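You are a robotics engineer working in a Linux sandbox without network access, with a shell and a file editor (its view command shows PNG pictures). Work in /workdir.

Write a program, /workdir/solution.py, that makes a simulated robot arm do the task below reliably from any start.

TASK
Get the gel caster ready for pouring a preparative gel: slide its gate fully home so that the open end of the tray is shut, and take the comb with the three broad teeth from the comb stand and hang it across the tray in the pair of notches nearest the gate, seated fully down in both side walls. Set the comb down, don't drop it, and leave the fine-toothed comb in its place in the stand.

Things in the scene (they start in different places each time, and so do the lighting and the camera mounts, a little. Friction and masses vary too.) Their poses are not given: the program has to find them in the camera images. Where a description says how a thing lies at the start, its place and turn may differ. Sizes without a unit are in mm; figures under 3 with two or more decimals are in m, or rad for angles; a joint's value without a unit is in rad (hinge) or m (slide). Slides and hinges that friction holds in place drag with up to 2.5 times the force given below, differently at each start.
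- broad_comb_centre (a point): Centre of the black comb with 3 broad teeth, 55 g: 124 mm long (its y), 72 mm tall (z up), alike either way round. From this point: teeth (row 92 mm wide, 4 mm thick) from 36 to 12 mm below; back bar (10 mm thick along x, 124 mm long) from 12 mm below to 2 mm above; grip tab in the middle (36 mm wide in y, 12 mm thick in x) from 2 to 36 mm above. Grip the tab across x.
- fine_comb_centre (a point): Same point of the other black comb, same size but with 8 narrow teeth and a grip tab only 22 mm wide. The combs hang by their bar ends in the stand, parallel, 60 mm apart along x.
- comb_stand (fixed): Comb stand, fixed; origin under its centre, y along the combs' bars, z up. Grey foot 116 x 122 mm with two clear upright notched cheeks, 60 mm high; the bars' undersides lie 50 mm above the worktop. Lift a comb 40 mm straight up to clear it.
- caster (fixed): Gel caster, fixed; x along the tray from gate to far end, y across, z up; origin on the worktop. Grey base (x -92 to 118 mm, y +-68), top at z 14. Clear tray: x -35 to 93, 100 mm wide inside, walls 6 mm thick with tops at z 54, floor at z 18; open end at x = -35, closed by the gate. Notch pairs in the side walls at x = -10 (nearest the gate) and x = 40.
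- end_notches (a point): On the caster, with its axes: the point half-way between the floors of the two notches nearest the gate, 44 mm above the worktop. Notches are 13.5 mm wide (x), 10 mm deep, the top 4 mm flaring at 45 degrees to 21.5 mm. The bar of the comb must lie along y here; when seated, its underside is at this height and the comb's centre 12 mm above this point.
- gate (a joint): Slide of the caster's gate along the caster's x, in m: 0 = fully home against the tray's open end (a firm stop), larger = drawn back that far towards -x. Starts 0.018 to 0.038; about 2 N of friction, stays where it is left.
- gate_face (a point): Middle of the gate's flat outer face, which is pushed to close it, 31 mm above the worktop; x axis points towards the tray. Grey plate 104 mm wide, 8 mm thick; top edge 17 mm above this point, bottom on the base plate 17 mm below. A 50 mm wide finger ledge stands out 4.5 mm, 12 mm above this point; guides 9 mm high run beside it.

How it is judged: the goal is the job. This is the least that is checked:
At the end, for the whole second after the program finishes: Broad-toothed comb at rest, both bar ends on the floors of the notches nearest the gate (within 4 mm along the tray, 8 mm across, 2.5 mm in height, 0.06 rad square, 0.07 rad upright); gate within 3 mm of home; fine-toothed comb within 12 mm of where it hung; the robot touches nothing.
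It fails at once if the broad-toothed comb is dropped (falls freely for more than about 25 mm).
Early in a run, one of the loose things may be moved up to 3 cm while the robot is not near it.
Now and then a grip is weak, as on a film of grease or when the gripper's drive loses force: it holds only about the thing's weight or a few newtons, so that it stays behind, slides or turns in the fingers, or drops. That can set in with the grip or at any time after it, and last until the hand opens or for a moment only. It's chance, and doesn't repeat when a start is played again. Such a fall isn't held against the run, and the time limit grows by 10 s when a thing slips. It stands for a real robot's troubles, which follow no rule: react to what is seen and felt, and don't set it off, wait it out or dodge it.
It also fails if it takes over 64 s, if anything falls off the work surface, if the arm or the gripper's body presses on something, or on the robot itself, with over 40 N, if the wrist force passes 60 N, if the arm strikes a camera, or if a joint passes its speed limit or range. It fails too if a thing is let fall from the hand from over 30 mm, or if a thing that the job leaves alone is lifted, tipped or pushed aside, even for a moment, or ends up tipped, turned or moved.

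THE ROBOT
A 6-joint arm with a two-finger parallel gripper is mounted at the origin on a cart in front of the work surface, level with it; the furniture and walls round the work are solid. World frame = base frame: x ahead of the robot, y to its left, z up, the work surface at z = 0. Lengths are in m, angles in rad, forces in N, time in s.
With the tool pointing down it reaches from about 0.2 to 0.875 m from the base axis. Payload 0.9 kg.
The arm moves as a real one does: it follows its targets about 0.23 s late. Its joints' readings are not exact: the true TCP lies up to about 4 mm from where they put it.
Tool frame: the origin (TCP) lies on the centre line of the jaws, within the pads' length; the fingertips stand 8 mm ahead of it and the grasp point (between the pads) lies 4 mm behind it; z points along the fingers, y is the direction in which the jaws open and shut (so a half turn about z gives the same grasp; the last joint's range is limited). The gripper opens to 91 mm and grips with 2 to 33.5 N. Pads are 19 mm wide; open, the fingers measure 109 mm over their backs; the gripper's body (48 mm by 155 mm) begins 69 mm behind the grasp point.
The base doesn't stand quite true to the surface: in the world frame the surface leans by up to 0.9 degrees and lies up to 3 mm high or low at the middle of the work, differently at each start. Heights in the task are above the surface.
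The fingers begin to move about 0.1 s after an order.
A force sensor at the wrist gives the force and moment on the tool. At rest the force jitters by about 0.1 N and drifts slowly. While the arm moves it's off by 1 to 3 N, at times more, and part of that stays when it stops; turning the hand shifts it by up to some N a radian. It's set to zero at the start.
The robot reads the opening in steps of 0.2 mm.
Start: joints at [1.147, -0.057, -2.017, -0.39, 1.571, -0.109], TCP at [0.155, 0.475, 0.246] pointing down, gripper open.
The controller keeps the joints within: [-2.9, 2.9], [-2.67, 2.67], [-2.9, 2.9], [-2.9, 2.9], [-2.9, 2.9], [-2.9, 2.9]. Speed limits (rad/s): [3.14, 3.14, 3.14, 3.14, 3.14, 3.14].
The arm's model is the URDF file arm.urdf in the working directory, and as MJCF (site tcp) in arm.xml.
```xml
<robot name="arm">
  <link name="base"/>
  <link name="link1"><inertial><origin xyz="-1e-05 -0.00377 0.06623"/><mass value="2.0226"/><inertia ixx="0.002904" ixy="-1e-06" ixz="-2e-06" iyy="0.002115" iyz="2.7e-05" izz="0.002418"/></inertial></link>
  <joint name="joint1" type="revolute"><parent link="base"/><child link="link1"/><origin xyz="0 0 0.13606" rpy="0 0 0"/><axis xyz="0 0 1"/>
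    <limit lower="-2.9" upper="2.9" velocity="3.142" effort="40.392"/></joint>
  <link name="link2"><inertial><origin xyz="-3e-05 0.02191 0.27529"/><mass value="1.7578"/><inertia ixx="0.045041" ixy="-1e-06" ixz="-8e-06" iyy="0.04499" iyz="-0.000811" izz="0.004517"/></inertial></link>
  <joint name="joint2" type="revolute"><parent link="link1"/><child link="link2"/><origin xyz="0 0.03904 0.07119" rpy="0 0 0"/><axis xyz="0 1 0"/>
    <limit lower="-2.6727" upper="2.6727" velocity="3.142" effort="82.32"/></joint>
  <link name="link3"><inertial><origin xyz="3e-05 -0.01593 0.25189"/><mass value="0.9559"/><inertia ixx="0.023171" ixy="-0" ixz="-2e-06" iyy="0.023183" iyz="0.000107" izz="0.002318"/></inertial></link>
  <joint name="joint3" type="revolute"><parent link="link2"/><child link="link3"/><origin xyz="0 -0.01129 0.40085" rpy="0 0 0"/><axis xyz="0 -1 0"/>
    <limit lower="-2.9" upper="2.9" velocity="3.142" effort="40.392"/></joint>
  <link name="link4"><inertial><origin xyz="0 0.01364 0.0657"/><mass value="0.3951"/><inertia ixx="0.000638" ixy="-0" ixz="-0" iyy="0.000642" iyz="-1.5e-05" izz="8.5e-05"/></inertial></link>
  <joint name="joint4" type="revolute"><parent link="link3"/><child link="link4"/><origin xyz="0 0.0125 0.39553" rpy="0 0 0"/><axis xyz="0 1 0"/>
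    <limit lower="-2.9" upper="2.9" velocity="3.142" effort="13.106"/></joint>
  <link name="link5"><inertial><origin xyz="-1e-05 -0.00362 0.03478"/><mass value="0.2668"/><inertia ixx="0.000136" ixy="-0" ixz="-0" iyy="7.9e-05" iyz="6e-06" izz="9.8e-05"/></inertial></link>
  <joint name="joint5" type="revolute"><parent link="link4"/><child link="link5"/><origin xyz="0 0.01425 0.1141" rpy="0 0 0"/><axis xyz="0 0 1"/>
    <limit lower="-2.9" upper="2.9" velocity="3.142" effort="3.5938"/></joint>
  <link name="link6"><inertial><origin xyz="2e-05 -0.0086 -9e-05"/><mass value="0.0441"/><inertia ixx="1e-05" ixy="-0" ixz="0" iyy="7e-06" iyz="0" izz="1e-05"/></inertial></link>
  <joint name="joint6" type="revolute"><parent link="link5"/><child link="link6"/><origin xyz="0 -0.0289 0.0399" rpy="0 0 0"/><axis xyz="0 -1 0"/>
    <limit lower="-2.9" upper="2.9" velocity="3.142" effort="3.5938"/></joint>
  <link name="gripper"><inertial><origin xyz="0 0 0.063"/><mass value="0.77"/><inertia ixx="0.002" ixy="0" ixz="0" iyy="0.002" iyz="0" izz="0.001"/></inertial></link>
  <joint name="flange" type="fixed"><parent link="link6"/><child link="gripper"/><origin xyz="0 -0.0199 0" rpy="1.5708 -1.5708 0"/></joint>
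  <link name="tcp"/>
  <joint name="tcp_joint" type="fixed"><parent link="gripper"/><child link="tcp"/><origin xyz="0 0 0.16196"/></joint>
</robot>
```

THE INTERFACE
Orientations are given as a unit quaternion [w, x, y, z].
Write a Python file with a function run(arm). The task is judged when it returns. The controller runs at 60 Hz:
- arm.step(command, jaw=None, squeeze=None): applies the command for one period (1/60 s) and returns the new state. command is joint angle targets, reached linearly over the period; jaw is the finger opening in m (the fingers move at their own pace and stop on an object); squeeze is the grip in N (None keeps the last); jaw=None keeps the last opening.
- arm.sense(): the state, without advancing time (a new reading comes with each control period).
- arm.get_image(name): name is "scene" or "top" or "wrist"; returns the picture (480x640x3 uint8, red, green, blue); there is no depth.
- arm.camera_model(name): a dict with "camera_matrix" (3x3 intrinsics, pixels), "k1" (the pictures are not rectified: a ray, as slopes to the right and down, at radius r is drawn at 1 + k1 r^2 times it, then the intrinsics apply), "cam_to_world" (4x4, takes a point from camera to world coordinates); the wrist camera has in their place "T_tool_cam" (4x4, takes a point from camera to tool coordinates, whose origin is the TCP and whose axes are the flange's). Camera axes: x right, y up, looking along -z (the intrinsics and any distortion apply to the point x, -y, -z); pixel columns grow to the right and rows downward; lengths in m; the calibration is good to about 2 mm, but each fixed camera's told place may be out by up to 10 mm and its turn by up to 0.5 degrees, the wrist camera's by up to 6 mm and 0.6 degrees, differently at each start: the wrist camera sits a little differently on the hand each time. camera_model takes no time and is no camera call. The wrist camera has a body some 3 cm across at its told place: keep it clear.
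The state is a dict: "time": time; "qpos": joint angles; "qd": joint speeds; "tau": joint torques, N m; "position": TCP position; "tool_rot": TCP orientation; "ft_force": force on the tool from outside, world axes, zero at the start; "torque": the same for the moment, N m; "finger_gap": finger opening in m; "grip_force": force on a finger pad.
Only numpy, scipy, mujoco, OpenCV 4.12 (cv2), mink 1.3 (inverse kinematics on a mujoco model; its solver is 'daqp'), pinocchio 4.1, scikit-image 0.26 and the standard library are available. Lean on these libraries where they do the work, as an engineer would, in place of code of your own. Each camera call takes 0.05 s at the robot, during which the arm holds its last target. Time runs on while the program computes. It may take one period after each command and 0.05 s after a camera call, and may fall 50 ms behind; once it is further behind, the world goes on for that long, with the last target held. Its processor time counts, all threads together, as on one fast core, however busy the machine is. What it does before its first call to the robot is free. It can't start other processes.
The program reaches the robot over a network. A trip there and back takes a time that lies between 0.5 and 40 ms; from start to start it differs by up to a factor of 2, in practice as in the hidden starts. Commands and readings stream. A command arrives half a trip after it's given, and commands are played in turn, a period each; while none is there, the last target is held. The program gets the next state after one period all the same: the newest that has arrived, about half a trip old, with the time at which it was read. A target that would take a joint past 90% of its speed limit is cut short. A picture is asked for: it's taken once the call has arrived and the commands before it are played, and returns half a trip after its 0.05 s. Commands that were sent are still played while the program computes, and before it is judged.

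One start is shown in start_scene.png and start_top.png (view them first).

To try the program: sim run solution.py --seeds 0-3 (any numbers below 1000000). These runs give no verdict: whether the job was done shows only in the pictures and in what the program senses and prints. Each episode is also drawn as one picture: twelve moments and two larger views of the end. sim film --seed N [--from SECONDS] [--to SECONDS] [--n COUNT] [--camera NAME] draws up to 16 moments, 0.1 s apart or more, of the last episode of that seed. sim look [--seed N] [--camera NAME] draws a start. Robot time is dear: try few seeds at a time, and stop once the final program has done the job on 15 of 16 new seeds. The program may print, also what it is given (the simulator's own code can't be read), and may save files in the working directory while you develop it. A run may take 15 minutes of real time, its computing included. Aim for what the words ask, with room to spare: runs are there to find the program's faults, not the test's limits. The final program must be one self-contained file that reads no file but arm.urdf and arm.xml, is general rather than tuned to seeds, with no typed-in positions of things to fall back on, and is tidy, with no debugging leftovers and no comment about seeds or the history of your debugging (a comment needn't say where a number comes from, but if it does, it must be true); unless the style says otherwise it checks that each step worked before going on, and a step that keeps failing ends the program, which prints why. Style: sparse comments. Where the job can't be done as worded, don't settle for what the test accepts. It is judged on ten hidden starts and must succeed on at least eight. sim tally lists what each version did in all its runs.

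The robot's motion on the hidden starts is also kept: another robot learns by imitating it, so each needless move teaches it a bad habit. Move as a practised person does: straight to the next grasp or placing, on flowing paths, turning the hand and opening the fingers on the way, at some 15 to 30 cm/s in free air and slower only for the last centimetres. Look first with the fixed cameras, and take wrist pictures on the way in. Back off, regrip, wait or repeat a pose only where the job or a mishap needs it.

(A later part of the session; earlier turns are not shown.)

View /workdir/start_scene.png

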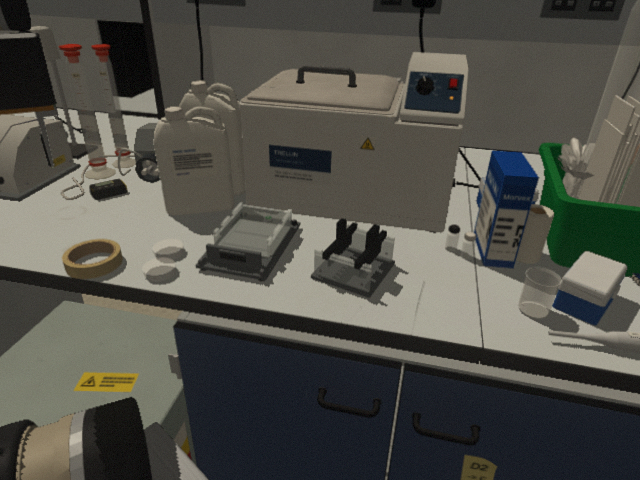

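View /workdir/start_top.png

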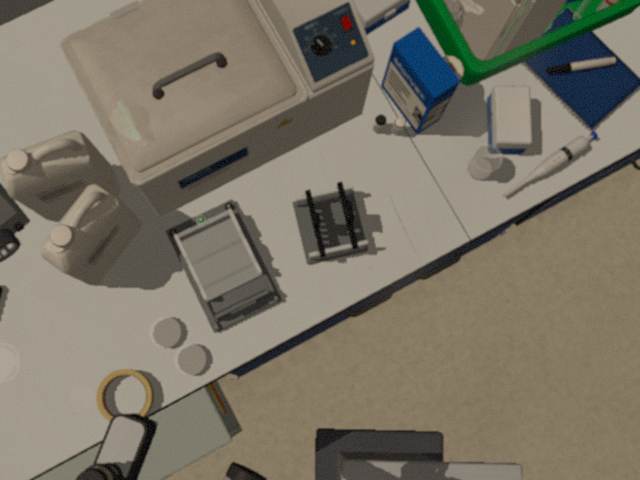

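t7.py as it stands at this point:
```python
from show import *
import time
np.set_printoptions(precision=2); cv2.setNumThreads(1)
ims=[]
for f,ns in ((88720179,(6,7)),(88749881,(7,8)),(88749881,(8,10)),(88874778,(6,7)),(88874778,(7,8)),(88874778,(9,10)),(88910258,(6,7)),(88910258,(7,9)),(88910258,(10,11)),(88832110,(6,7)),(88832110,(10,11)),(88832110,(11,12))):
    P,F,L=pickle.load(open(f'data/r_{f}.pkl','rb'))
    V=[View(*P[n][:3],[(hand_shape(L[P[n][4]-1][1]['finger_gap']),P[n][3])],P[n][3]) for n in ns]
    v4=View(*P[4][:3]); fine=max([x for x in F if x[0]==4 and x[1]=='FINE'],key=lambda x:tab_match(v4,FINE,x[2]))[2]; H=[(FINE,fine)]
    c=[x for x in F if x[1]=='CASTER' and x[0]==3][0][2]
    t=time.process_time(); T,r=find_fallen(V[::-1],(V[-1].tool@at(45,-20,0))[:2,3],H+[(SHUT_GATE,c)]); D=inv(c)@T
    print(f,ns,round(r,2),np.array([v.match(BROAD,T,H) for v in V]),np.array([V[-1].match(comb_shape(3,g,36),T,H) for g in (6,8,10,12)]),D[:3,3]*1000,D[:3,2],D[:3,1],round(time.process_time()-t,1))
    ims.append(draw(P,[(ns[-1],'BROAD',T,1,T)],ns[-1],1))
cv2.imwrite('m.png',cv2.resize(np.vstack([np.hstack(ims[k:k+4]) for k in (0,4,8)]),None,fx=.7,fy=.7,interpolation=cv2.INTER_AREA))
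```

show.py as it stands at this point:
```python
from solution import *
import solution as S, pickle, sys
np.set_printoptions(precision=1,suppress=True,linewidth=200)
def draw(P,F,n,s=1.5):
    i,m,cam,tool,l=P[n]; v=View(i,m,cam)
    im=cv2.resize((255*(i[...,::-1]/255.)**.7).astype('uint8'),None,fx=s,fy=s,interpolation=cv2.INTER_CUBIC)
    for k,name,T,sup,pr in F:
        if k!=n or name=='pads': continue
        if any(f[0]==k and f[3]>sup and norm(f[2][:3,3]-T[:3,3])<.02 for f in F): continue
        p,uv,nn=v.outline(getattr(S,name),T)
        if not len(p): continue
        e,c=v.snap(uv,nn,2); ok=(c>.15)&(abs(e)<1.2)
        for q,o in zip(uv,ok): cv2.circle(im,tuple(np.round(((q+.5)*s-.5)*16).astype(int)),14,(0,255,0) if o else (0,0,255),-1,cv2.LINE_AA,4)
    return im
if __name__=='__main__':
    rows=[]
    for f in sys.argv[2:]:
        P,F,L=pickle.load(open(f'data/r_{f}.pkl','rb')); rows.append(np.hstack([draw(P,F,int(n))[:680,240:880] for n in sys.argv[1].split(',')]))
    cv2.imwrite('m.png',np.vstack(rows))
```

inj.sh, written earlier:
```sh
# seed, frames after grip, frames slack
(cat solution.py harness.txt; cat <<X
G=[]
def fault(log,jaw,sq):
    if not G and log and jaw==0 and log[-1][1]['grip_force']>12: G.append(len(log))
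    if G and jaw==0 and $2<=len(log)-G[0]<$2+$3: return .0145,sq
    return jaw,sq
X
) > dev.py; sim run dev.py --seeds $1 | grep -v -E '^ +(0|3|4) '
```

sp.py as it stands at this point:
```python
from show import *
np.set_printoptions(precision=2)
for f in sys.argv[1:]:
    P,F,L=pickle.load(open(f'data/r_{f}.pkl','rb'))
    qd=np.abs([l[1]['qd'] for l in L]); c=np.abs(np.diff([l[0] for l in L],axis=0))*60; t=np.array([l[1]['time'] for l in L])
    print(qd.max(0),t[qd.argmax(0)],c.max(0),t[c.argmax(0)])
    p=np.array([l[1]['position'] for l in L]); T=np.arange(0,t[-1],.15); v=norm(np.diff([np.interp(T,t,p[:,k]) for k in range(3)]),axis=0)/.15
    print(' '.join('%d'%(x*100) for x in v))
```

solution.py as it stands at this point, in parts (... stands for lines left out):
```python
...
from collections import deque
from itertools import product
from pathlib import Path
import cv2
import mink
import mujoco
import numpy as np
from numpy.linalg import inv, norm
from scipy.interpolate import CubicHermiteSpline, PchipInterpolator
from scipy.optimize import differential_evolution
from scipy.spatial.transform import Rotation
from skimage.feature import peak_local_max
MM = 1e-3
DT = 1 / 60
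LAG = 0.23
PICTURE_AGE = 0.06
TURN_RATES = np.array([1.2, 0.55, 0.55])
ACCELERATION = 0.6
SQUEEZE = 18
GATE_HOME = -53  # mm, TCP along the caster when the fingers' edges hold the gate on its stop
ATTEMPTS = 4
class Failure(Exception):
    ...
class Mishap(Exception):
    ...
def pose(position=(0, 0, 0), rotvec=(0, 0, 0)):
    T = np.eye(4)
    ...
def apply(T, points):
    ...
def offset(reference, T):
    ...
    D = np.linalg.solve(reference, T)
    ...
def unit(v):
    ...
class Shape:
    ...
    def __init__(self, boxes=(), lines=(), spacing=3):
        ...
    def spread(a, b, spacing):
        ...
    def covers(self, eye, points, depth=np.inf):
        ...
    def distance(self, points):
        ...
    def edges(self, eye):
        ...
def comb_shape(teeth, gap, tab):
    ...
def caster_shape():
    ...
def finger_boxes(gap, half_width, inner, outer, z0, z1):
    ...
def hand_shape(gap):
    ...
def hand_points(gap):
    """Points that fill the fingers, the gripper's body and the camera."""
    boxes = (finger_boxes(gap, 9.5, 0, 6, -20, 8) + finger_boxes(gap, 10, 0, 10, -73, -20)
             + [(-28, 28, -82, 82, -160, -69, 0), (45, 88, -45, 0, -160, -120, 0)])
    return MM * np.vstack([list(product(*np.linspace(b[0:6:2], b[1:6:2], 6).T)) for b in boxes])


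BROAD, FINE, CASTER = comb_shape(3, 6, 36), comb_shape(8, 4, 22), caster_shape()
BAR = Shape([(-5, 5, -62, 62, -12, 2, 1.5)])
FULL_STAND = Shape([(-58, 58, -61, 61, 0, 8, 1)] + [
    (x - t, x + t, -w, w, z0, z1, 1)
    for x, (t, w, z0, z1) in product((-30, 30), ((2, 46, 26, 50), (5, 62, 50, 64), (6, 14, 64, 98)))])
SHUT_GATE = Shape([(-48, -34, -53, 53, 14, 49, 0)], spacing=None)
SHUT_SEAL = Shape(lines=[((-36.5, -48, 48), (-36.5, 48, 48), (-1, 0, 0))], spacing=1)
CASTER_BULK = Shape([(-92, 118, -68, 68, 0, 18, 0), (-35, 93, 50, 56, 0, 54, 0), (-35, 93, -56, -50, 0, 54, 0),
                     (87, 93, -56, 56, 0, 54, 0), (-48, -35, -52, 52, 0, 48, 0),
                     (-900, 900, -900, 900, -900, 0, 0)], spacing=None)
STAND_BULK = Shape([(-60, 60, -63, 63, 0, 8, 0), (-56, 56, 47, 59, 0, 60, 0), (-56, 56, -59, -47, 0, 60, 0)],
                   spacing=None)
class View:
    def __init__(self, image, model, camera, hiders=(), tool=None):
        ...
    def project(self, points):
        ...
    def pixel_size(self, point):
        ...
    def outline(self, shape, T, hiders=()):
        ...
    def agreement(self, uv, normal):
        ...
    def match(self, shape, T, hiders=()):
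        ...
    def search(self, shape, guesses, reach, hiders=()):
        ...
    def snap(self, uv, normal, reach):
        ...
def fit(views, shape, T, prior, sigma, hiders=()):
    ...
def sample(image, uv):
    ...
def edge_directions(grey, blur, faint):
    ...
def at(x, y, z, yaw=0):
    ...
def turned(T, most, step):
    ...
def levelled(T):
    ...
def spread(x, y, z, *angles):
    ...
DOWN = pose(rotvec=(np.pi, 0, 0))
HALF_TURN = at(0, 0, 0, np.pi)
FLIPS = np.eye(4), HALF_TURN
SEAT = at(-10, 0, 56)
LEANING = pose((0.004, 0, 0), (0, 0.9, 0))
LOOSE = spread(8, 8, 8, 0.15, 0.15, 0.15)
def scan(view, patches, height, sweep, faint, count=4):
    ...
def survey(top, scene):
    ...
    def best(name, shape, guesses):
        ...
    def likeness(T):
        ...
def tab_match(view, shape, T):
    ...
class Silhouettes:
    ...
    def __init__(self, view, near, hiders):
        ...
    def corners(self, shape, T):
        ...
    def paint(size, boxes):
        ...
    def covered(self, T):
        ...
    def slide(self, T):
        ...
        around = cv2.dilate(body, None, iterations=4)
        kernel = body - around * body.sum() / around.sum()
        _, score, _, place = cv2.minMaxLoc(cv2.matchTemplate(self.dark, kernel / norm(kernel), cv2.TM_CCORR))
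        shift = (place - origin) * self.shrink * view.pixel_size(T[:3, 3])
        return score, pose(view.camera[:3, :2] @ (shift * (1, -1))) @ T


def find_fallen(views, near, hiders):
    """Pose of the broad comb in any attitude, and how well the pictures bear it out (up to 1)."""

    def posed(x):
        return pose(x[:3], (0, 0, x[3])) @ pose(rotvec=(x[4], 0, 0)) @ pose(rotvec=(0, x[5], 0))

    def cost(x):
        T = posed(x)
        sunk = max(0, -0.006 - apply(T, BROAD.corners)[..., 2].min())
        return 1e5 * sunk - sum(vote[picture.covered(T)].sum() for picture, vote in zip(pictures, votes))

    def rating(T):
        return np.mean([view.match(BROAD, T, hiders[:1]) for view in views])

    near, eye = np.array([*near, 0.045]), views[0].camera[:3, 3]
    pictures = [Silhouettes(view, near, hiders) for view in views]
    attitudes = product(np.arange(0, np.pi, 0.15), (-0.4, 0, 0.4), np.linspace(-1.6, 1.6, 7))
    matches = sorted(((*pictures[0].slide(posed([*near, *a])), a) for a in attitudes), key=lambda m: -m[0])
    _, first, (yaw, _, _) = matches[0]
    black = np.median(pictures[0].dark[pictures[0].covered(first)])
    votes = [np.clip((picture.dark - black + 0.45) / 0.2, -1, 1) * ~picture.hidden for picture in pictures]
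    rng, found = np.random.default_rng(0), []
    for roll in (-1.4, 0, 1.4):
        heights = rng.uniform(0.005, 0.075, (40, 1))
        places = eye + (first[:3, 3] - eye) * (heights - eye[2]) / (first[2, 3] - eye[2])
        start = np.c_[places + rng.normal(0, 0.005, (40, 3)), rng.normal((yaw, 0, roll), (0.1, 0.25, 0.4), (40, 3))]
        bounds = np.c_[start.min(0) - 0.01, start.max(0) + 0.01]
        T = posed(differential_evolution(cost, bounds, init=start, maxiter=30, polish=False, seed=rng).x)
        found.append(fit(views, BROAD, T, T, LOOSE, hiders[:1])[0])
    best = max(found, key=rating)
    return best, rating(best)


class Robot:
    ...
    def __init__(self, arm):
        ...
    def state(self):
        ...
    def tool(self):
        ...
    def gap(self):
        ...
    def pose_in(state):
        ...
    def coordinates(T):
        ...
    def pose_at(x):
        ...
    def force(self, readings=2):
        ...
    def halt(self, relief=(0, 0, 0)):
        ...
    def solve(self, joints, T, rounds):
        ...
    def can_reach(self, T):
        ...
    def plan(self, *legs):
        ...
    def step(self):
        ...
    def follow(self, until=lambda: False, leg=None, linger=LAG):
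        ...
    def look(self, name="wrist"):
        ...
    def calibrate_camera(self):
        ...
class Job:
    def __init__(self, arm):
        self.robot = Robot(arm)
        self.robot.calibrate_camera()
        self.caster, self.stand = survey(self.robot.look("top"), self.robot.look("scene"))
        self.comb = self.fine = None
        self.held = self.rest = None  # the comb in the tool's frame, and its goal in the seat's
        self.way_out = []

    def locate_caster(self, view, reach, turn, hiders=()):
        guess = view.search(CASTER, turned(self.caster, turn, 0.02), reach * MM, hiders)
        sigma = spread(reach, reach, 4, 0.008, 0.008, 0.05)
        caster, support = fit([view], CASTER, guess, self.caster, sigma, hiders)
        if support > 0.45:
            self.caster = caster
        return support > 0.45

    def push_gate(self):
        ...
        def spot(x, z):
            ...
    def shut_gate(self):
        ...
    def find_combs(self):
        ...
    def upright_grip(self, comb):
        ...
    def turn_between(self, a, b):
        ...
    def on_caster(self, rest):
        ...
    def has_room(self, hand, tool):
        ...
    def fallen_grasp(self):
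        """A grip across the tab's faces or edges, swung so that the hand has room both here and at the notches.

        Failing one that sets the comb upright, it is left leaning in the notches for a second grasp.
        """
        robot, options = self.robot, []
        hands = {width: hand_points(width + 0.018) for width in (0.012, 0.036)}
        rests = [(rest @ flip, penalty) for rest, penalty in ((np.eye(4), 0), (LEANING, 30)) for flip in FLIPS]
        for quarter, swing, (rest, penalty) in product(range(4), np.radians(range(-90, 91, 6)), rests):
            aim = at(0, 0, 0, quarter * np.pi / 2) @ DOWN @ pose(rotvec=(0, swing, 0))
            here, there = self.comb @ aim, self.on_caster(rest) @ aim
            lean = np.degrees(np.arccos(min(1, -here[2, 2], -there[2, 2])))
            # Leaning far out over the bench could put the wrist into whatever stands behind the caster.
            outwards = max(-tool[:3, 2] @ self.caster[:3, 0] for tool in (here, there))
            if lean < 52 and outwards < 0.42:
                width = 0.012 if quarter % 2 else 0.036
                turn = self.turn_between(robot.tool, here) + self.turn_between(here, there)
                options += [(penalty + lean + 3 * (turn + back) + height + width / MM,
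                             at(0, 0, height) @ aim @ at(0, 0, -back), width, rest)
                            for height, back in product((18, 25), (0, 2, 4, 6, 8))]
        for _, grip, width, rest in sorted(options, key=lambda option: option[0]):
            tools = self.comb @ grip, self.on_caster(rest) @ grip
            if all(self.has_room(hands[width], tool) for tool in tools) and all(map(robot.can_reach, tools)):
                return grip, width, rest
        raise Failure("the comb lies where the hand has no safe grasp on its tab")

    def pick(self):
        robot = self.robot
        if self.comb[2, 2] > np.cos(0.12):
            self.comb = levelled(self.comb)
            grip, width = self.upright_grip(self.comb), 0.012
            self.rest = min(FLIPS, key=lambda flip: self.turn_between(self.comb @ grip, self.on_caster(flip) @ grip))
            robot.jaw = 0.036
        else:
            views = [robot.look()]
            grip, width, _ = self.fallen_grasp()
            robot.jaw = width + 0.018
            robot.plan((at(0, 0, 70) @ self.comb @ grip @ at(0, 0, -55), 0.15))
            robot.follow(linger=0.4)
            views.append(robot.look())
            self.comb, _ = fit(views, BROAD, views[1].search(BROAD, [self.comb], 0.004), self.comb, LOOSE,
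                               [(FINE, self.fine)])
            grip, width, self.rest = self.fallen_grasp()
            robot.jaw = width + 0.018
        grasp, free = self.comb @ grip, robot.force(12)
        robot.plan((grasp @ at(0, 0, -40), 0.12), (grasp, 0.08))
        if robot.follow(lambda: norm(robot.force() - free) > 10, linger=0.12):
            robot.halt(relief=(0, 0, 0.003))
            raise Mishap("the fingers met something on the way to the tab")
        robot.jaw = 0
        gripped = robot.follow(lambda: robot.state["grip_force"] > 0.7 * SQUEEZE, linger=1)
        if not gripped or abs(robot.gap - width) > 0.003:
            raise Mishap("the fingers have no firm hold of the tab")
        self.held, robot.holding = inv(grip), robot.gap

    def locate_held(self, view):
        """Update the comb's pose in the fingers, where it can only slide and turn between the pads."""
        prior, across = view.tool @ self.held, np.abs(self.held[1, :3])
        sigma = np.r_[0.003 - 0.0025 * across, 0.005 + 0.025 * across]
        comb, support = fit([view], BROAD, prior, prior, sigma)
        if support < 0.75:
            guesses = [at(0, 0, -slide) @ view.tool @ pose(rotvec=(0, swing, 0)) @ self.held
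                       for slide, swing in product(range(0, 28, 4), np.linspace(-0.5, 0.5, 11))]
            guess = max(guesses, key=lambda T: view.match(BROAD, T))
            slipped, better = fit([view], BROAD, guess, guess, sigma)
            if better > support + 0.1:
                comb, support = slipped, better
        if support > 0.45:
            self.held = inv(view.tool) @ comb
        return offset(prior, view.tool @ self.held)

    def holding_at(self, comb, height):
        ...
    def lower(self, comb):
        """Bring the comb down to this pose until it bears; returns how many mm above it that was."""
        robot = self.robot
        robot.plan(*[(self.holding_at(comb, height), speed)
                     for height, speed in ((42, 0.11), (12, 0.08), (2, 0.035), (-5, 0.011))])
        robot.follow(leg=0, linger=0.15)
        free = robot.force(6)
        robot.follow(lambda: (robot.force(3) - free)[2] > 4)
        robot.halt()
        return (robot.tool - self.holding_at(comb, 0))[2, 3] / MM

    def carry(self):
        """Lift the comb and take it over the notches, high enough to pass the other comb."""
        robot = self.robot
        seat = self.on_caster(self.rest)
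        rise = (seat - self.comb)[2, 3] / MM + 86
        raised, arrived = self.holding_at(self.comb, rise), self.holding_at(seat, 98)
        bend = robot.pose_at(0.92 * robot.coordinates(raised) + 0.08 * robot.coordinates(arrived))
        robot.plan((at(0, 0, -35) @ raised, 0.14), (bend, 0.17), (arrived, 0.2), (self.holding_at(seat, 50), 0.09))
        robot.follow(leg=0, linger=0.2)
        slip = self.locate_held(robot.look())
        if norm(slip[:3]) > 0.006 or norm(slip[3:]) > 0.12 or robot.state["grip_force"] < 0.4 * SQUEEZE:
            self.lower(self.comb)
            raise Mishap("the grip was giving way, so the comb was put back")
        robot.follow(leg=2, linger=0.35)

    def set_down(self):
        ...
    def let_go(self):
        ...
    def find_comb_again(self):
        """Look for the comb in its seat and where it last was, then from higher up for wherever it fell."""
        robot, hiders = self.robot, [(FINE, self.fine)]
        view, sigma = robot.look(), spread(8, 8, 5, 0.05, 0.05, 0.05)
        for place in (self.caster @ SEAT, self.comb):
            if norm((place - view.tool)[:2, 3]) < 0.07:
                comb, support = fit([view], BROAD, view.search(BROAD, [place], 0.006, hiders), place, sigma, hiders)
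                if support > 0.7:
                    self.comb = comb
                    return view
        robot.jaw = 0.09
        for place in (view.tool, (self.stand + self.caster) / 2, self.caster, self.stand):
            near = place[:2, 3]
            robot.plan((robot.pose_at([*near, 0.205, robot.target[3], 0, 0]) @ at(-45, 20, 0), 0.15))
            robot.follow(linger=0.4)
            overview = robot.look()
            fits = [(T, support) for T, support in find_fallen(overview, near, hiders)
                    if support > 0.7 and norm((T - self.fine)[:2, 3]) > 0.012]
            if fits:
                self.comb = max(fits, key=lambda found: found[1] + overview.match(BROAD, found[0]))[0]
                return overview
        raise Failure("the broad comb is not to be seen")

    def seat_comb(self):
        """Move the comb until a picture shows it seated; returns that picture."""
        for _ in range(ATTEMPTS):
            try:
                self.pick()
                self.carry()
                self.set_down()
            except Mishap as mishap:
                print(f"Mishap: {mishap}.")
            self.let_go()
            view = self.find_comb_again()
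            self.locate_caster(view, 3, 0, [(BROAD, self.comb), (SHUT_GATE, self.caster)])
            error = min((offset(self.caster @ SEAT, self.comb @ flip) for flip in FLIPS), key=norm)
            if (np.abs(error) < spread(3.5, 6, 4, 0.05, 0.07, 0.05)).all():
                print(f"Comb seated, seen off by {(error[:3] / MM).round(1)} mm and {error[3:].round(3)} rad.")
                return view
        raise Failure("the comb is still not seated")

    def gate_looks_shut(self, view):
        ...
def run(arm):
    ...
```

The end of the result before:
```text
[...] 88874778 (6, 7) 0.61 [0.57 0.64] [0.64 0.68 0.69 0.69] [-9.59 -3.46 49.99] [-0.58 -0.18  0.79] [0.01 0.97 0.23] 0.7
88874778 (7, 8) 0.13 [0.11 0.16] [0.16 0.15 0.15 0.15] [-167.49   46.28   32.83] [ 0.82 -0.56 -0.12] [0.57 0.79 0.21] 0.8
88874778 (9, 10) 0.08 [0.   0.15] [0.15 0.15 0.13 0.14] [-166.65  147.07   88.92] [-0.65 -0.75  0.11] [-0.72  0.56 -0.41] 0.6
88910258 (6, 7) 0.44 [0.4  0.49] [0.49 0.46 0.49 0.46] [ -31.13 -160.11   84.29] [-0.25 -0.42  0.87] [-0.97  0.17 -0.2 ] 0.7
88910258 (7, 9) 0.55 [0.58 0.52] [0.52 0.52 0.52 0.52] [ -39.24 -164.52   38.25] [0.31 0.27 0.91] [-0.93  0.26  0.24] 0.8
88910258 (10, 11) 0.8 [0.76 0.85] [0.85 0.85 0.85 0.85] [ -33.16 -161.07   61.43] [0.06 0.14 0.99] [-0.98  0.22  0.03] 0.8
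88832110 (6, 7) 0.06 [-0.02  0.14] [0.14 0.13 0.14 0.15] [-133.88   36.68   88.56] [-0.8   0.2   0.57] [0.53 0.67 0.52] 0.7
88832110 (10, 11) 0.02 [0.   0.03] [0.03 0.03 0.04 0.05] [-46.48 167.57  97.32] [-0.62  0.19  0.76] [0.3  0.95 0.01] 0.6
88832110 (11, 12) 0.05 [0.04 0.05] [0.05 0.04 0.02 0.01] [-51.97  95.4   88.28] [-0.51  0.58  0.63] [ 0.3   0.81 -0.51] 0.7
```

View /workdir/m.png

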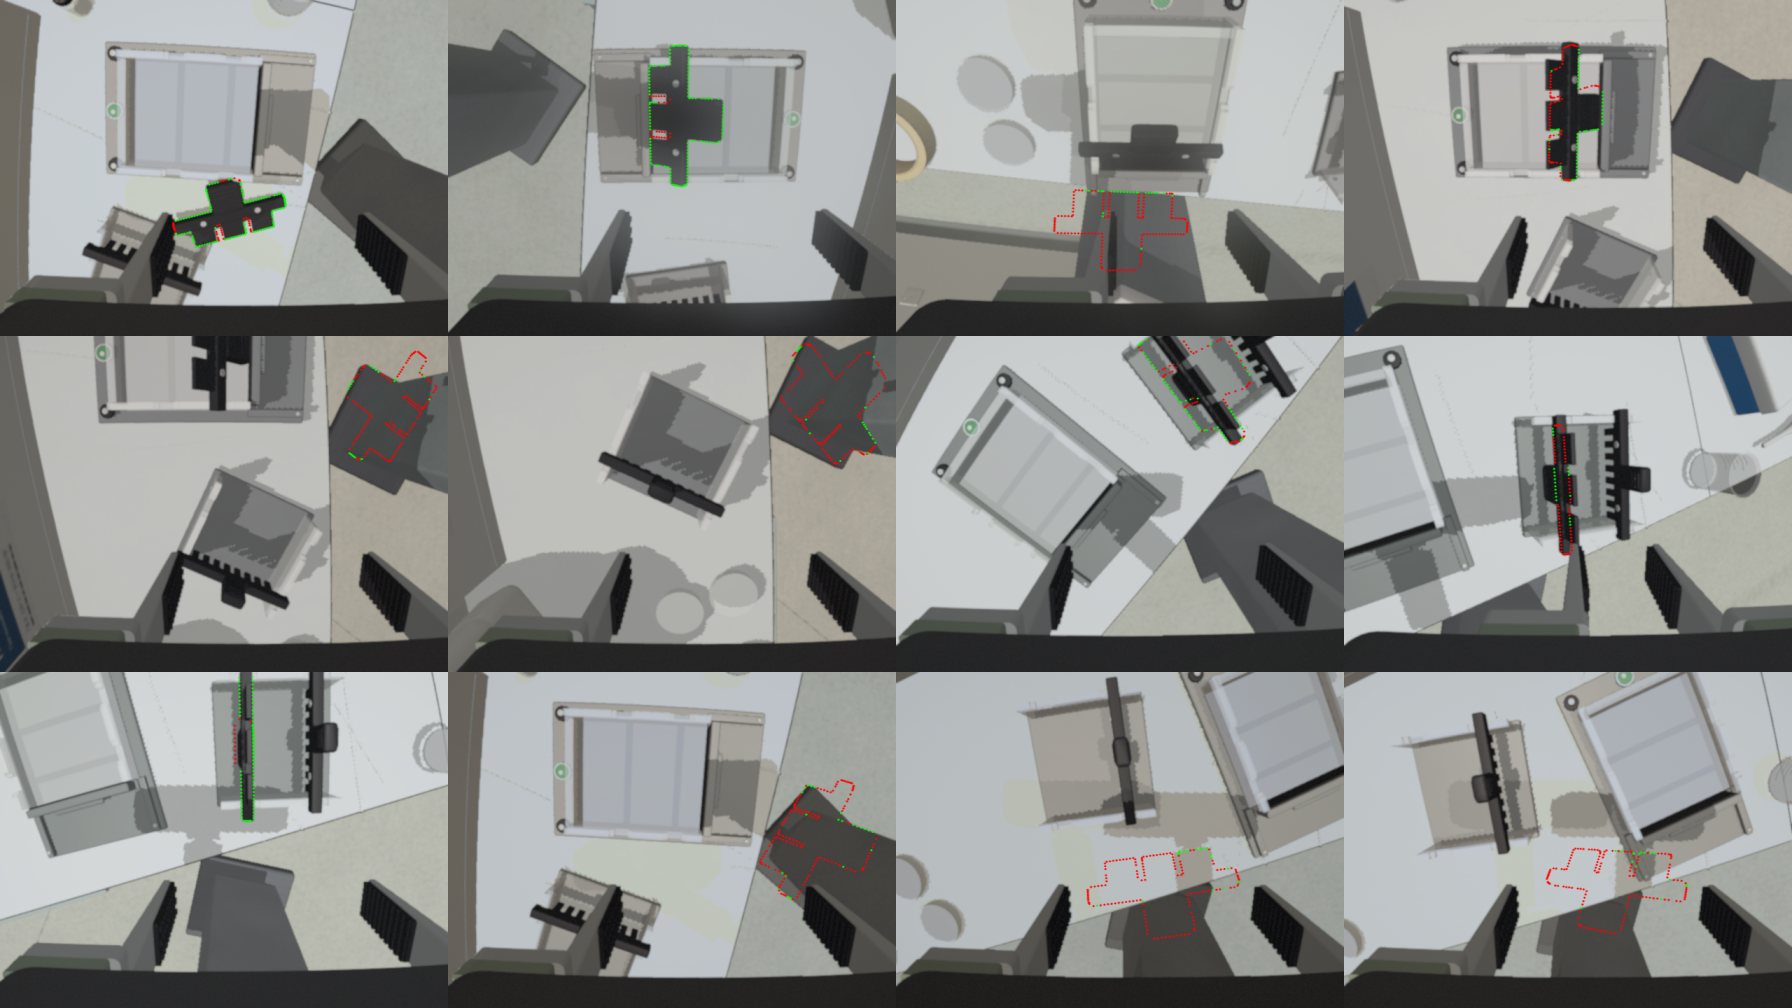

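```bash
cd /workdir; sed -i 's/for roll in (-1.4, 0, 1.4):/for roll in np.radians(range(-120, 181, 60)):/; s/comb_shape(3, 6, 36)/comb_shape(3, 10, 36)/' solution.py; OMP_NUM_THREADS=1 python t7.py
```

```text
88720179 (6, 7) 0.87 [0.85 0.89] [0.88 0.89 0.89 0.88] [-16.37 101.58  12.15] [ 0.25 -0.93  0.26] [-0.95 -0.29 -0.1 ] 1.4
88749881 (7, 8) 0.83 [0.83 0.84] [0.82 0.83 0.84 0.81] [-5.14  4.   53.63] [ 0.83 -0.01  0.55] [-0.    1.    0.02] 1.0
88749881 (8, 10) 0.1 [0.1  0.09] [0.07 0.08 0.09 0.09] [-90.16  44.15  87.76] [ 0.41  0.87 -0.26] [-0.8   0.48  0.37] 1.0
88874778 (6, 7) 0.8 [0.78 0.81] [0.77 0.79 0.81 0.8 ] [-9.61 -2.22 48.51] [-0.52  0.01 -0.85] [0.   1.   0.01] 1.2
88874778 (7, 8) 0.13 [0.07 0.19] [0.21 0.2  0.19 0.2 ] [-145.46   98.52   94.7 ] [ 0.36  0.36 -0.86] [-0.89  0.4  -0.21] 1.4
88874778 (9, 10) 0.12 [0.   0.24] [0.22 0.24 0.24 0.23] [-149.25  156.36  111.61] [ 0.4   0.89 -0.21] [-0.91  0.41  0.01] 1.0
88910258 (6, 7) 0.41 [0.33 0.49] [0.46 0.45 0.49 0.48] [ -33.31 -159.42   84.33] [-0.3  -0.4   0.86] [-0.95  0.15 -0.27] 1.2
88910258 (7, 9) 0.86 [0.86 0.86] [0.84 0.87 0.86 0.84] [ -34.69 -162.55   42.44] [-0.03 -0.11 -0.99] [-0.98  0.2   0.01] 1.4
88910258 (10, 11) 0.89 [0.89 0.9 ] [0.9 0.9 0.9 0.9] [ -33.58 -161.63   53.02] [ 0.01 -0.01 -1.  ] [-0.98  0.21 -0.01] 1.3
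88832110 (6, 7) 0.08 [0.01 0.14] [0.13 0.14 0.14 0.14] [-138.9    40.31   77.43] [-0.81  0.12  0.58] [0.49 0.68 0.55] 1.1
88832110 (10, 11) 0.04 [0.   0.08] [0.09 0.08 0.08 0.07] [-49.85 171.66  89.6 ] [-0.97  0.24 -0.01] [ 0.23  0.91 -0.34] 1.1
88832110 (11, 12) 0.06 [0.06 0.06] [0.07 0.06 0.06 0.06] [-54.33  95.57  86.62] [-0.95  0.3  -0.05] [ 0.28  0.81 -0.52] 1.2
```

```bash
cd /workdir; python - <<'E'
s=open('solution.py').read()
a=s.index("        for place in (self.caster @ SEAT, self.comb):"); b=s.index("    def seat_comb")
s=s[:a]+'''        for place in (self.caster @ SEAT, self.comb):
            if norm((place - view.tool)[:2, 3]) < 0.07:
                comb, support = fit([view], BROAD, view.search(BROAD, [place], 0.006, hiders), place, sigma, hiders)
                if support > 0.7 and tab_match(view, BROAD, comb) > 0.45:
                    self.comb = comb
                    return view
        robot.jaw = 0.09
        places = [self.stand, self.caster, view.tool]
        for _ in range(ATTEMPTS):
            near = places.pop()[:2, 3]
            robot.plan((robot.pose_at([*near, 0.205, robot.target[3], 0, 0]) @ at(-35, 20, 0), 0.15))
            robot.follow(linger=0.4)
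            earlier, view = view, robot.look()
            comb, rating = find_fallen([view, earlier], near, (FINE, self.fine), (SHUT_GATE, self.caster))
            if rating > 0.7:
                self.comb = comb
                return view
            if rating > 0.3 and norm(comb[:2, 3] - near) > 0.01:
                places.append(comb)
            if not places:
                break
        raise Failure("the broad comb is not to be seen")

'''+s[b:]
s=s.replace("def find_fallen(views, near, hiders):","def find_fallen(views, near, fine, gate):").replace("hiders[:1]","[fine]").replace("Silhouettes(view, near, hiders) for","Silhouettes(view, near, [fine, gate]) for")
s=s.replace('''                               [(FINE, self.fine)])
''','''                               [(FINE, self.fine)])
            if np.mean([view.match(BROAD, self.comb, [(FINE, self.fine)]) for view in views]) < 0.55:
                raise Mishap("a closer look does not bear out the fallen comb's pose")
''')
s=s.replace('''        robot, options = self.robot, []
''','''        if self.comb[2, 2] < -0.6:
            raise Failure("the comb has fallen upside down, with its tab out of reach")
        robot, options = self.robot, []
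''')
open('solution.py','w').write(s)
h=open('harness.txt').read().replace("(sigma is not LOOSE or len(views)>1)","sigma is not LOOSE")
h+='''
_ff=find_fallen
def find_fallen(*a):
    r=_ff(*a); print('fallen',r[0][:3,3],r[0][:3,2],round(r[1],2)); return r
'''
open('harness.txt','w').write(h)
E
cat > t8.py <<'E'
from show import *
for f in (88499513,88500317,88652202,88652927,88652701,88653429,88699634,88749881,88851974,88874778):
    P,F,L=pickle.load(open(f'data/r_{f}.pkl','rb')); n=6 if f==88874778 else len(P)-1
    v=View(*P[n][:3],[(hand_shape(L[P[n][4]-1][1]['finger_gap']),P[n][3])]); x=[x for x in F if x[0]==n][0]
    T,s=fit([v],BROAD,v.search(BROAD,[x[4]],.006),x[4],spread(8,8,5,.05,.05,.05)); print(f,round(s,2),round(float(tab_match(v,BROAD,T)),2))
E
python t8.py; sh inj.sh 13 65 2; sh inj.sh 14 20 3; sh inj.sh 15 68 12
```

```text
88499513 0.95 0.89
88500317 0.95 0.92
88652202 0.96 0.92
88652927 0.93 0.9
88652701 0.96 0.91
88653429 0.92 0.92
88699634 0.94 0.92
88749881 0.85 0.9
88851974 0.95 0.92
88874778 0.62 0.43
seed 13: ran (14.54 s, 0.65 s of it while the program computed)
  peaks (forces smoothed over 0.04 s; joint_speed as a share of its limit): {'wrist_N': 23.44, 'joint_speed': 0.6}
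  printed:
    Gate on its stop, +0.4 mm from where the camera put the stop.
    5 8.88 BROAD [ 0.2  0.6  0.3  3.5 -2.1 -0.3] 0.92
    6 10.49 BROAD [ -1.2   0.3  -5.1 -13.2   2.4   3. ] 0.65
    6 10.49 BROAD [ 0.3 -0.1  0.6 -2.1 -1.4 -0.1] 0.91
    6 10.49 CASTER [-1.  -0.6 -0.8  0.8  3.7  1.5] 0.62
    7 13.08 BROAD [ 0.3 -0.2 -1.2 -6.3  3.6  3. ] 0.93
    7 13.08 CASTER [-0.1  0.2 -1.2 -1.5 -0.7 -0.8] 0.67
    Comb seated, seen off by [ 0.5 -0.4  0.1] mm and [-0.005  0.004  0.004] rad.
    seal [-0.2 -0.2 -0.1  0.   0.2  0.5  0.7  0.8  0.8  0.9  0.9  0.8  0.7  0.6  0.4  0.1 -0.1]
    data/r_16660756.pkl
seed 13 drawn, picture: /workdir/pics/film_19_13.png
1 run
seed 14: ran (13.35 s, 0.73 s of it while the program computed)
  peaks (forces smoothed over 0.04 s; joint_speed as a share of its limit): {'wrist_N': 22.23, 'joint_speed': 0.4}
  printed:
    Gate on its stop, +0.2 mm from where the camera put the stop.
    5 8.6 BROAD [-0.8  1.2 -3.5 -2.2  1.8  0.9] 0.65
    5 8.6 BROAD [ 0.1  0.7 -0.1  5.4 -1.4 -0.5] 0.7
    6 10.08 BROAD [-0.1  0.  -0.6  6.6  0.4 -1.5] 0.7
    6 10.08 BROAD [ 0.4 -0.2  1.6 12.8 -0.8 -2.4] 0.74
    6 10.08 CASTER [ 0.1 -0.7  0.1 -4.4 -1.  -0.9] 0.73
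    7 10.88 BROAD [ -1.1  -0.7  -4.3 -14.4   1.    4. ] 0.27
    7 10.88 BROAD [-0.3  1.  -0.4 10.   0.2 -1.2] 0.88
    8 11.93 BROAD [ 1.8 -1.6 -1.2 -2.5  8.7  1.3] 0.97
    8 11.93 CASTER [ 0.3 -0.1 -1.1 -1.2 -0.5  0.4] 0.64
    Comb seated, seen off by [ 1.6 -1.5 -0. ] mm and [-0.001  0.009  0.001] rad.
    seal [ 0.2  0.2  0.3  0.3  0.5  0.6  0.7  0.8  0.7  0.3 -0.7 -0.9 -0.9 -0.9 -0.8 -0.6 -0.4]
    data/r_16677782.pkl
seed 14 drawn, picture: /workdir/pics/film_20_14.png
1 run
seed 15: ran (51.02 s, 8.24 s of it while the program computed)
  peaks (forces smoothed over 0.04 s; joint_speed as a share of its limit): {'wrist_N': 22.14, 'joint_speed': 0.63}
  printed:
    Gate on its stop, -0.9 mm from where the camera put the stop.
    5 9.57 BROAD [ 0.1  0.4  0.2  5.2 -0.4 -0. ] 0.93
    Mishap: the comb slipped out of the fingers.
    6 11.72 BROAD [ 2.   0.1  0.   0.7 12.3  2.6] 0.47
    fallen [0.49  0.171 0.007] [ 0.405 -0.869  0.285] 0.85
    7 12.6 CASTER [ 0.9 -2.4  1.3 -2.  -0.5  1.7] 0.73
    comb in caster [-60.377 102.559  10.375] tab dir [ 0.003 -0.957  0.291] bar [-1.    -0.004 -0.001]
    grasp 0.036 [ 0.  0. 18.] [-0.866  0.    -0.5  ] [ 0.     0.226 -0.974]
    comb in caster [-59.531 106.686  11.362] tab dir [-0.003 -0.966  0.257] bar [-1.    -0.    -0.012]
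    grasp 0.036 [ 0.  0. 18.] [-0.914  0.    -0.407] [ 0.012  0.158 -0.987]
    10 19.98 BROAD [ -0.7   0.1   1.   -0.8 -12.5  -1.3] 1.0
    11 21.82 BROAD [ 0.2  0.1  0.  -1.2 -2.8 -1.5] 1.0
    11 21.82 CASTER [-0.9  1.7 -1.1  2.5  0.2 -0.2] 0.8
    12 24.56 BROAD [ -4.1   1.8  -1.7 -33.4 -22.    9.5] 0.37
    fallen [0.58  0.102 0.048] [0.756 0.344 0.557] 0.73
    13 25.69 CASTER [-0.7  0.6  0.9  3.8  0.8 -0.9] 0.79
    comb in caster [-5.958  1.127 52.617] tab dir [0.831 0.003 0.556] bar [-0.001  1.    -0.004]
    grasp 0.036 [ 0.  0. 18.] [ 0.809 -0.    -0.588] [-0.039 -0.004 -0.999]
    comb in caster [-5.807  1.098 54.133] tab dir [0.887 0.002 0.461] bar [-0.001  1.    -0.002]
    grasp 0.036 [ 0.  0. 18.] [ 0.866 -0.    -0.5  ] [-0.045 -0.002 -0.999]
    16 30.58 BROAD [-0.3 -0.1  1.5 -0.6 -0.3  0.6] 0.59
    16 30.58 BROAD [-0.3 -0.  -0.  -0.6  2.4  0.6] 0.63
    17 31.4 BROAD [ -0.2  -0.1   0.   -0.2 -34.6  -0.1] 0.9
    17 31.4 CASTER [ 0.6 -0.6 -0.8  0.2 -0.   1.1] 0.78
    18 34.02 BROAD [ -3.8   1.4  -0.7 -41.7  15.5  11.3] 0.35
    18 34.02 BROAD [-0.5 -1.   0.9  7.3 73.9  5.8] 0.64
    fallen [0.579 0.102 0.048] [0.763 0.352 0.542] 0.69
    fallen [0.58  0.102 0.049] [0.82  0.372 0.434] 0.79
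    20 37.02 CASTER [-0.7  0.5  0.7  1.8  0.8 -0.8] 0.78
    comb in caster [-5.692  1.416 53.009] tab dir [0.901 0.001 0.434] bar [ 0.     1.    -0.001]
    grasp 0.036 [ 0.  0. 18.] [ 0.866 -0.    -0.5  ] [-0.074 -0.001 -0.997]
    comb in caster [-5.744  1.208 54.53 ] tab dir [0.887 0.002 0.461] bar [-0.     1.    -0.004]
    grasp 0.036 [ 0.  0. 18.] [ 0.866 -0.    -0.5  ] [-0.045 -0.004 -0.999]
    23 41.83 BROAD [  0.1   0.    0.4   0.3 -52.6  -0.7] 0.32
    23 41.83 BROAD [-1.7 -0.1  1.2 -0.7 -2.9  0.7] 0.9
    24 42.66 BROAD [-0.2 -0.1  0.4 -0.2 -0.6 -0.1] 0.94
    24 42.66 CASTER [ 0.7 -0.4 -0.7 -0.4 -0.3  0.8] 0.77
    25 45.29 BROAD [  0.1   1.4   1.2 -52.2 -64.7  17.3] 0.41
    25 45.29 BROAD [-0.3 -1.1  0.9  6.5 84.6  5.6] 0.62
    fallen [0.58  0.102 0.049] [0.771 0.35  0.532] 0.69
    fallen [0.58  0.102 0.048] [0.832 0.379 0.405] 0.76
    27 48.35 CASTER [-0.8  0.4  0.8  0.6  0.7 -1. ] 0.79
    Stopped: the comb is still not seated.
    data/r_16734897.pkl
seed 15 drawn, picture: /workdir/pics/film_21_15.png
1 run
```

```bash
cd /workdir; python - <<'E'
s=open('solution.py').read()
s=s.replace('''        rests = [(rest @ flip, penalty) for rest, penalty in ((np.eye(4), 0), (LEANING, 30)) for flip in FLIPS]
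''','''        rests = [(flip, 0) for flip in FLIPS]
        if norm(offset(self.caster @ SEAT, self.comb)[:3]) > 0.015:
            rests += [(LEANING @ flip, 200) for flip in FLIPS]
''')
a=s.index("        comb, support = fit([view], BROAD, prior, prior, sigma)"); b=s.index("        if support > 0.45:\n            self.held")
s=s[:a]+'''        for swings in ([0], np.linspace(-0.5, 0.5, 11)):
            guesses = [at(0, 0, -slide) @ view.tool @ pose(rotvec=(0, swing, 0)) @ self.held
                       for slide, swing in product(range(0, 28, 4), swings)]
            guess = max(guesses, key=lambda T: view.match(BROAD, T))
            comb, support = fit([view], BROAD, guess, guess, sigma)
            if support > 0.65:
                break
'''+s[b:]
s=s.replace("if rating > 0.7:","if rating > 0.66:").replace("tab_match(view, BROAD, comb) > 0.45","tab_match(view, BROAD, comb) > 0.55")
open('solution.py','w').write(s)
E
cat > t9.py <<'E'
from show import *
import time; cv2.setNumThreads(1)
for f,ns in ((88499513,(5,)),(88500317,(5,)),(88652202,(5,6)),(88652927,(5,6)),(88652701,(5,6)),(88653429,(5,6)),(88699634,(7,8)),(88851974,(7,8)),(88851974,(5,)),(16660756,(5,6)),(16677782,(5,6,7)),(16734897,(10,11)),(16734897,(16,17)),(16734897,(23,24))):
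    P,F,L=pickle.load(open(f'data/r_{f}.pkl','rb')); j=Job.__new__(Job); j.held=inv(P[ns[0]][3])@[x for x in F if x[0]==ns[0]][0][4]; print(f,end=' ')
    for n in ns:
        v=View(*P[n][:3],[(hand_shape(L[P[n][4]-1][1]['finger_gap']),P[n][3])],P[n][3]); t=time.process_time()
        print(j.locate_held(v)*1000,'%.2f %dms |'%(v.match(BROAD,v.tool@j.held),(time.process_time()-t)*1000),end=' ')
    print()
E
OMP_NUM_THREADS=1 python t9.py; sh inj.sh 15 68 12
```

```text
88499513 [ 0.  0.  0.  0. -0. -0.] 0.37 56ms | 
88500317 [ 0.5  1.4  0.8  3.3 -2.5 -0.8] 0.93 10ms | 
88652202 [-0.2 -1.1  0.8 -7.3  0.6 -0.7] 0.84 10ms | [-0.1  0.4 -0.8  2.3  1.6  0.1] 0.92 10ms | 
88652927 [ 0.1  0.4 -0.3 -3.8  0.3 -0.1] 0.80 9ms | [ 0.1  0.1  0.1  0.   0.2 -0.1] 0.48 8ms | 
88652701 [-0.3  0.1  0.2 -3.6  1.8 -0.8] 0.91 10ms | [-0.3 -0.  -4.1  1.7  1.8 -0.4] 0.92 9ms | 
88653429 [ 0.4  0.2 -2.8  3.2 -1.8 -0.5] 0.90 9ms | [ 0.1  0.1  0.3 -0.1 -0.6  0.3] 0.53 9ms | 
88699634 [-0.2 -1.5 -0.2  2.4  0.5  0.1] 0.83 11ms | [-0.1  0.8  0.2  2.1  0.3  0.5] 0.43 9ms | 
88851974 [ 0.1  0.3 -0.5 -0.2 -0.7 -0.1] 0.89 11ms | [ 0.2 -0.1 -1.1 -8.3 -0.6  0.1] 0.87 9ms | 
88851974 [  0.1   0.  -16.   -6.5  -0.    1.5] 0.89 58ms | 
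16660756 [ 0.2  0.6  0.3  3.5 -2.1 -0.3] 0.80 9ms | [  0.4  -0.2 -23.4  -2.1  -1.4  -0.1] 0.86 9ms | 
16677782 [  0.2   0.7 -16.1   5.4  -1.4  -0.5] 0.81 9ms | [ 0.   0.  -0.5  4.  -1.  -0.3] 0.86 8ms | [ -0.7  -1.2 -12.9   1.    0.6   0.4] 0.75 10ms | 
16734897 [ -0.7   0.1   1.   -0.8 -12.5  -1.3] 0.92 9ms | [ 0.2  0.1  0.  -1.2 -2.8 -1.5] 0.91 8ms | 
16734897 [  3.2  -0.1  -3.3  -0.5 202.4   0.6] 0.49 56ms | [-0.  0.  0. -0.  0.  0.] 0.38 53ms | 
16734897 [   0.    -0.1    1.1   -0.7 -102.9    0.7] 0.83 54ms | [-0.2 -0.1  0.4 -0.2 -0.6 -0.1] 0.85 8ms | 
seed 15: ran (20.64 s, 3.96 s of it while the program computed)
  peaks (forces smoothed over 0.04 s; joint_speed as a share of its limit): {'wrist_N': 22.14, 'joint_speed': 0.63}
  printed:
    Gate on its stop, -0.9 mm from where the camera put the stop.
    5 9.57 BROAD [ 0.1  0.4  0.2  5.2 -0.4 -0. ] 0.93
    Mishap: the comb slipped out of the fingers.
    6 11.72 BROAD [ 2.   0.1  0.   0.7 11.8  2.5] 0.48
    fallen [0.409 0.128 0.091] [ 0.271  0.777 -0.568] 0.13
    fallen [0.428 0.12  0.079] [ 0.67  0.34 -0.66] 0.17
    fallen [0.313 0.235 0.087] [ 0.024 -0.822  0.569] 0.06
    Stopped: the broad comb is not to be seen.
    data/r_17078202.pkl
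seed 15 drawn, picture: /workdir/pics/film_22_15.png
1 run
```

```bash
cd /workdir; python - <<'E'
s=open('solution.py').read()
s=s.replace('''            comb, support = fit([view], BROAD, guess, guess, sigma)
''','''            if view.match(BROAD, guess) < view.match(BROAD, prior) + 0.15:
                guess = prior
            comb, support = fit([view], BROAD, guess, guess, sigma)
''').replace("norm(slip[3:]) > 0.12","norm(slip[3:]) > 0.25")
s=s.replace('''        robot.plan(*[(self.holding_at(comb, height), speed)
                     for height, speed in ((42, 0.11), (12, 0.08), (2, 0.035), (-5, 0.011))])
''','''        # A slide seen in the fingers may be overrated, so the search for contact goes on to the full depth.
        slid = max(0, (self.holding_at(comb, 0) - comb @ self.grip)[2, 3] / MM)
        robot.plan(*[(self.holding_at(comb, height), speed)
                     for height, speed in ((42, 0.11), (12, 0.08), (2, 0.035), (-5 - slid, 0.011))])
''')
s=s.replace("self.held, robot.holding = inv(grip), robot.gap","self.grip, self.held, robot.holding = grip, inv(grip), robot.gap")
s=s.replace("        self.held = self.rest = None  # the comb in the tool's frame, and its goal in the seat's\n","""        self.grip = None  # the tool in the comb's frame, as grasped
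        self.held = None  # the comb in the tool's frame, as last seen
        self.rest = None  # the comb's goal in the seat's frame
""")
open('solution.py','w').write(s)
E
(cat solution.py harness.txt; cat <<'X'
_pk=Job.pick; N=[]
def pk(s):
    _pk(s)
    if not N: s.rest=pose((.004,0,.001),(0,.62,0))@s.rest; N.append(1)
Job.pick=pk
X
) > dev.py; sim run dev.py --seeds 15 | grep -v -E '^ +(0|3|4) '
```

View /workdir/pics/film_22_15.png

```text
seed 15: ran (28.51 s, 1.76 s of it while the program computed)
  peaks (forces smoothed over 0.04 s; joint_speed as a share of its limit): {'wrist_N': 22.17, 'joint_speed': 0.53}
  printed:
    Gate on its stop, -0.9 mm from where the camera put the stop.
    5 9.55 BROAD [ 0.1  0.4  0.2  5.5 -0.4  0. ] 0.93
    6 11.6 BROAD [ 0.1  0.1 -0.4 -0.8 -0.5  0.2] 1.0
    6 11.6 CASTER [ 1.4 -1.7 -1.8  1.1  0.4 -0.3] 0.73
    7 14.85 BROAD [  2.6   4.8   3.1  21.9 -26.4   0.9] 0.45
    fallen [0.583 0.1   0.051] [0.811 0.335 0.479] 0.79
    8 15.98 CASTER [ 0.1 -1.2  2.7 -5.6 -0.1  2.5] 0.85
    comb in caster [-6.2   -0.186 54.897] tab dir [ 0.877 -0.035  0.479] bar [0.012 0.999 0.05 ]
    grasp 0.036 [ 0.  0. 18.] [ 0.669 -0.    -0.743] [-0.331  0.051 -0.942]
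    comb in caster [-7.17   0.589 57.648] tab dir [ 0.85  -0.017  0.526] bar [0.007 1.    0.021]
    grasp 0.036 [ 0.  0. 18.] [ 0.588 -0.    -0.809] [-0.379  0.022 -0.925]
    11 21.68 BROAD [  1.8  -0.4  -0.9  -0.7 -55.4  -1.6] 0.98
    12 23.82 BROAD [-0.1 -0.1  0.1 -0.2 -3.9 -1.5] 0.98
    12 23.82 CASTER [-1.6  1.8 -1.4  2.9 -1.1 -0.6] 0.72
    13 27.02 BROAD [ 0.2  0.1  1.2  4.3  8.6 -0.9] 0.8
    13 27.02 CASTER [-0.4  0.5  0.9  4.5 -3.2 -1.6] 0.61
    Comb seated, seen off by [ 0.8 -0.1  0.4] mm and [-0.     0.012  0.001] rad.
    seal [-0.2 -0.1  0.   0.3  0.6  0.7  0.8  0.9  0.9  0.9  0.9  0.9  0.8  0.6  0.5  0.3  0.2]
    data/r_17123006.pkl
seed 15 drawn, picture: /workdir/pics/film_23_15.png
1 run
```

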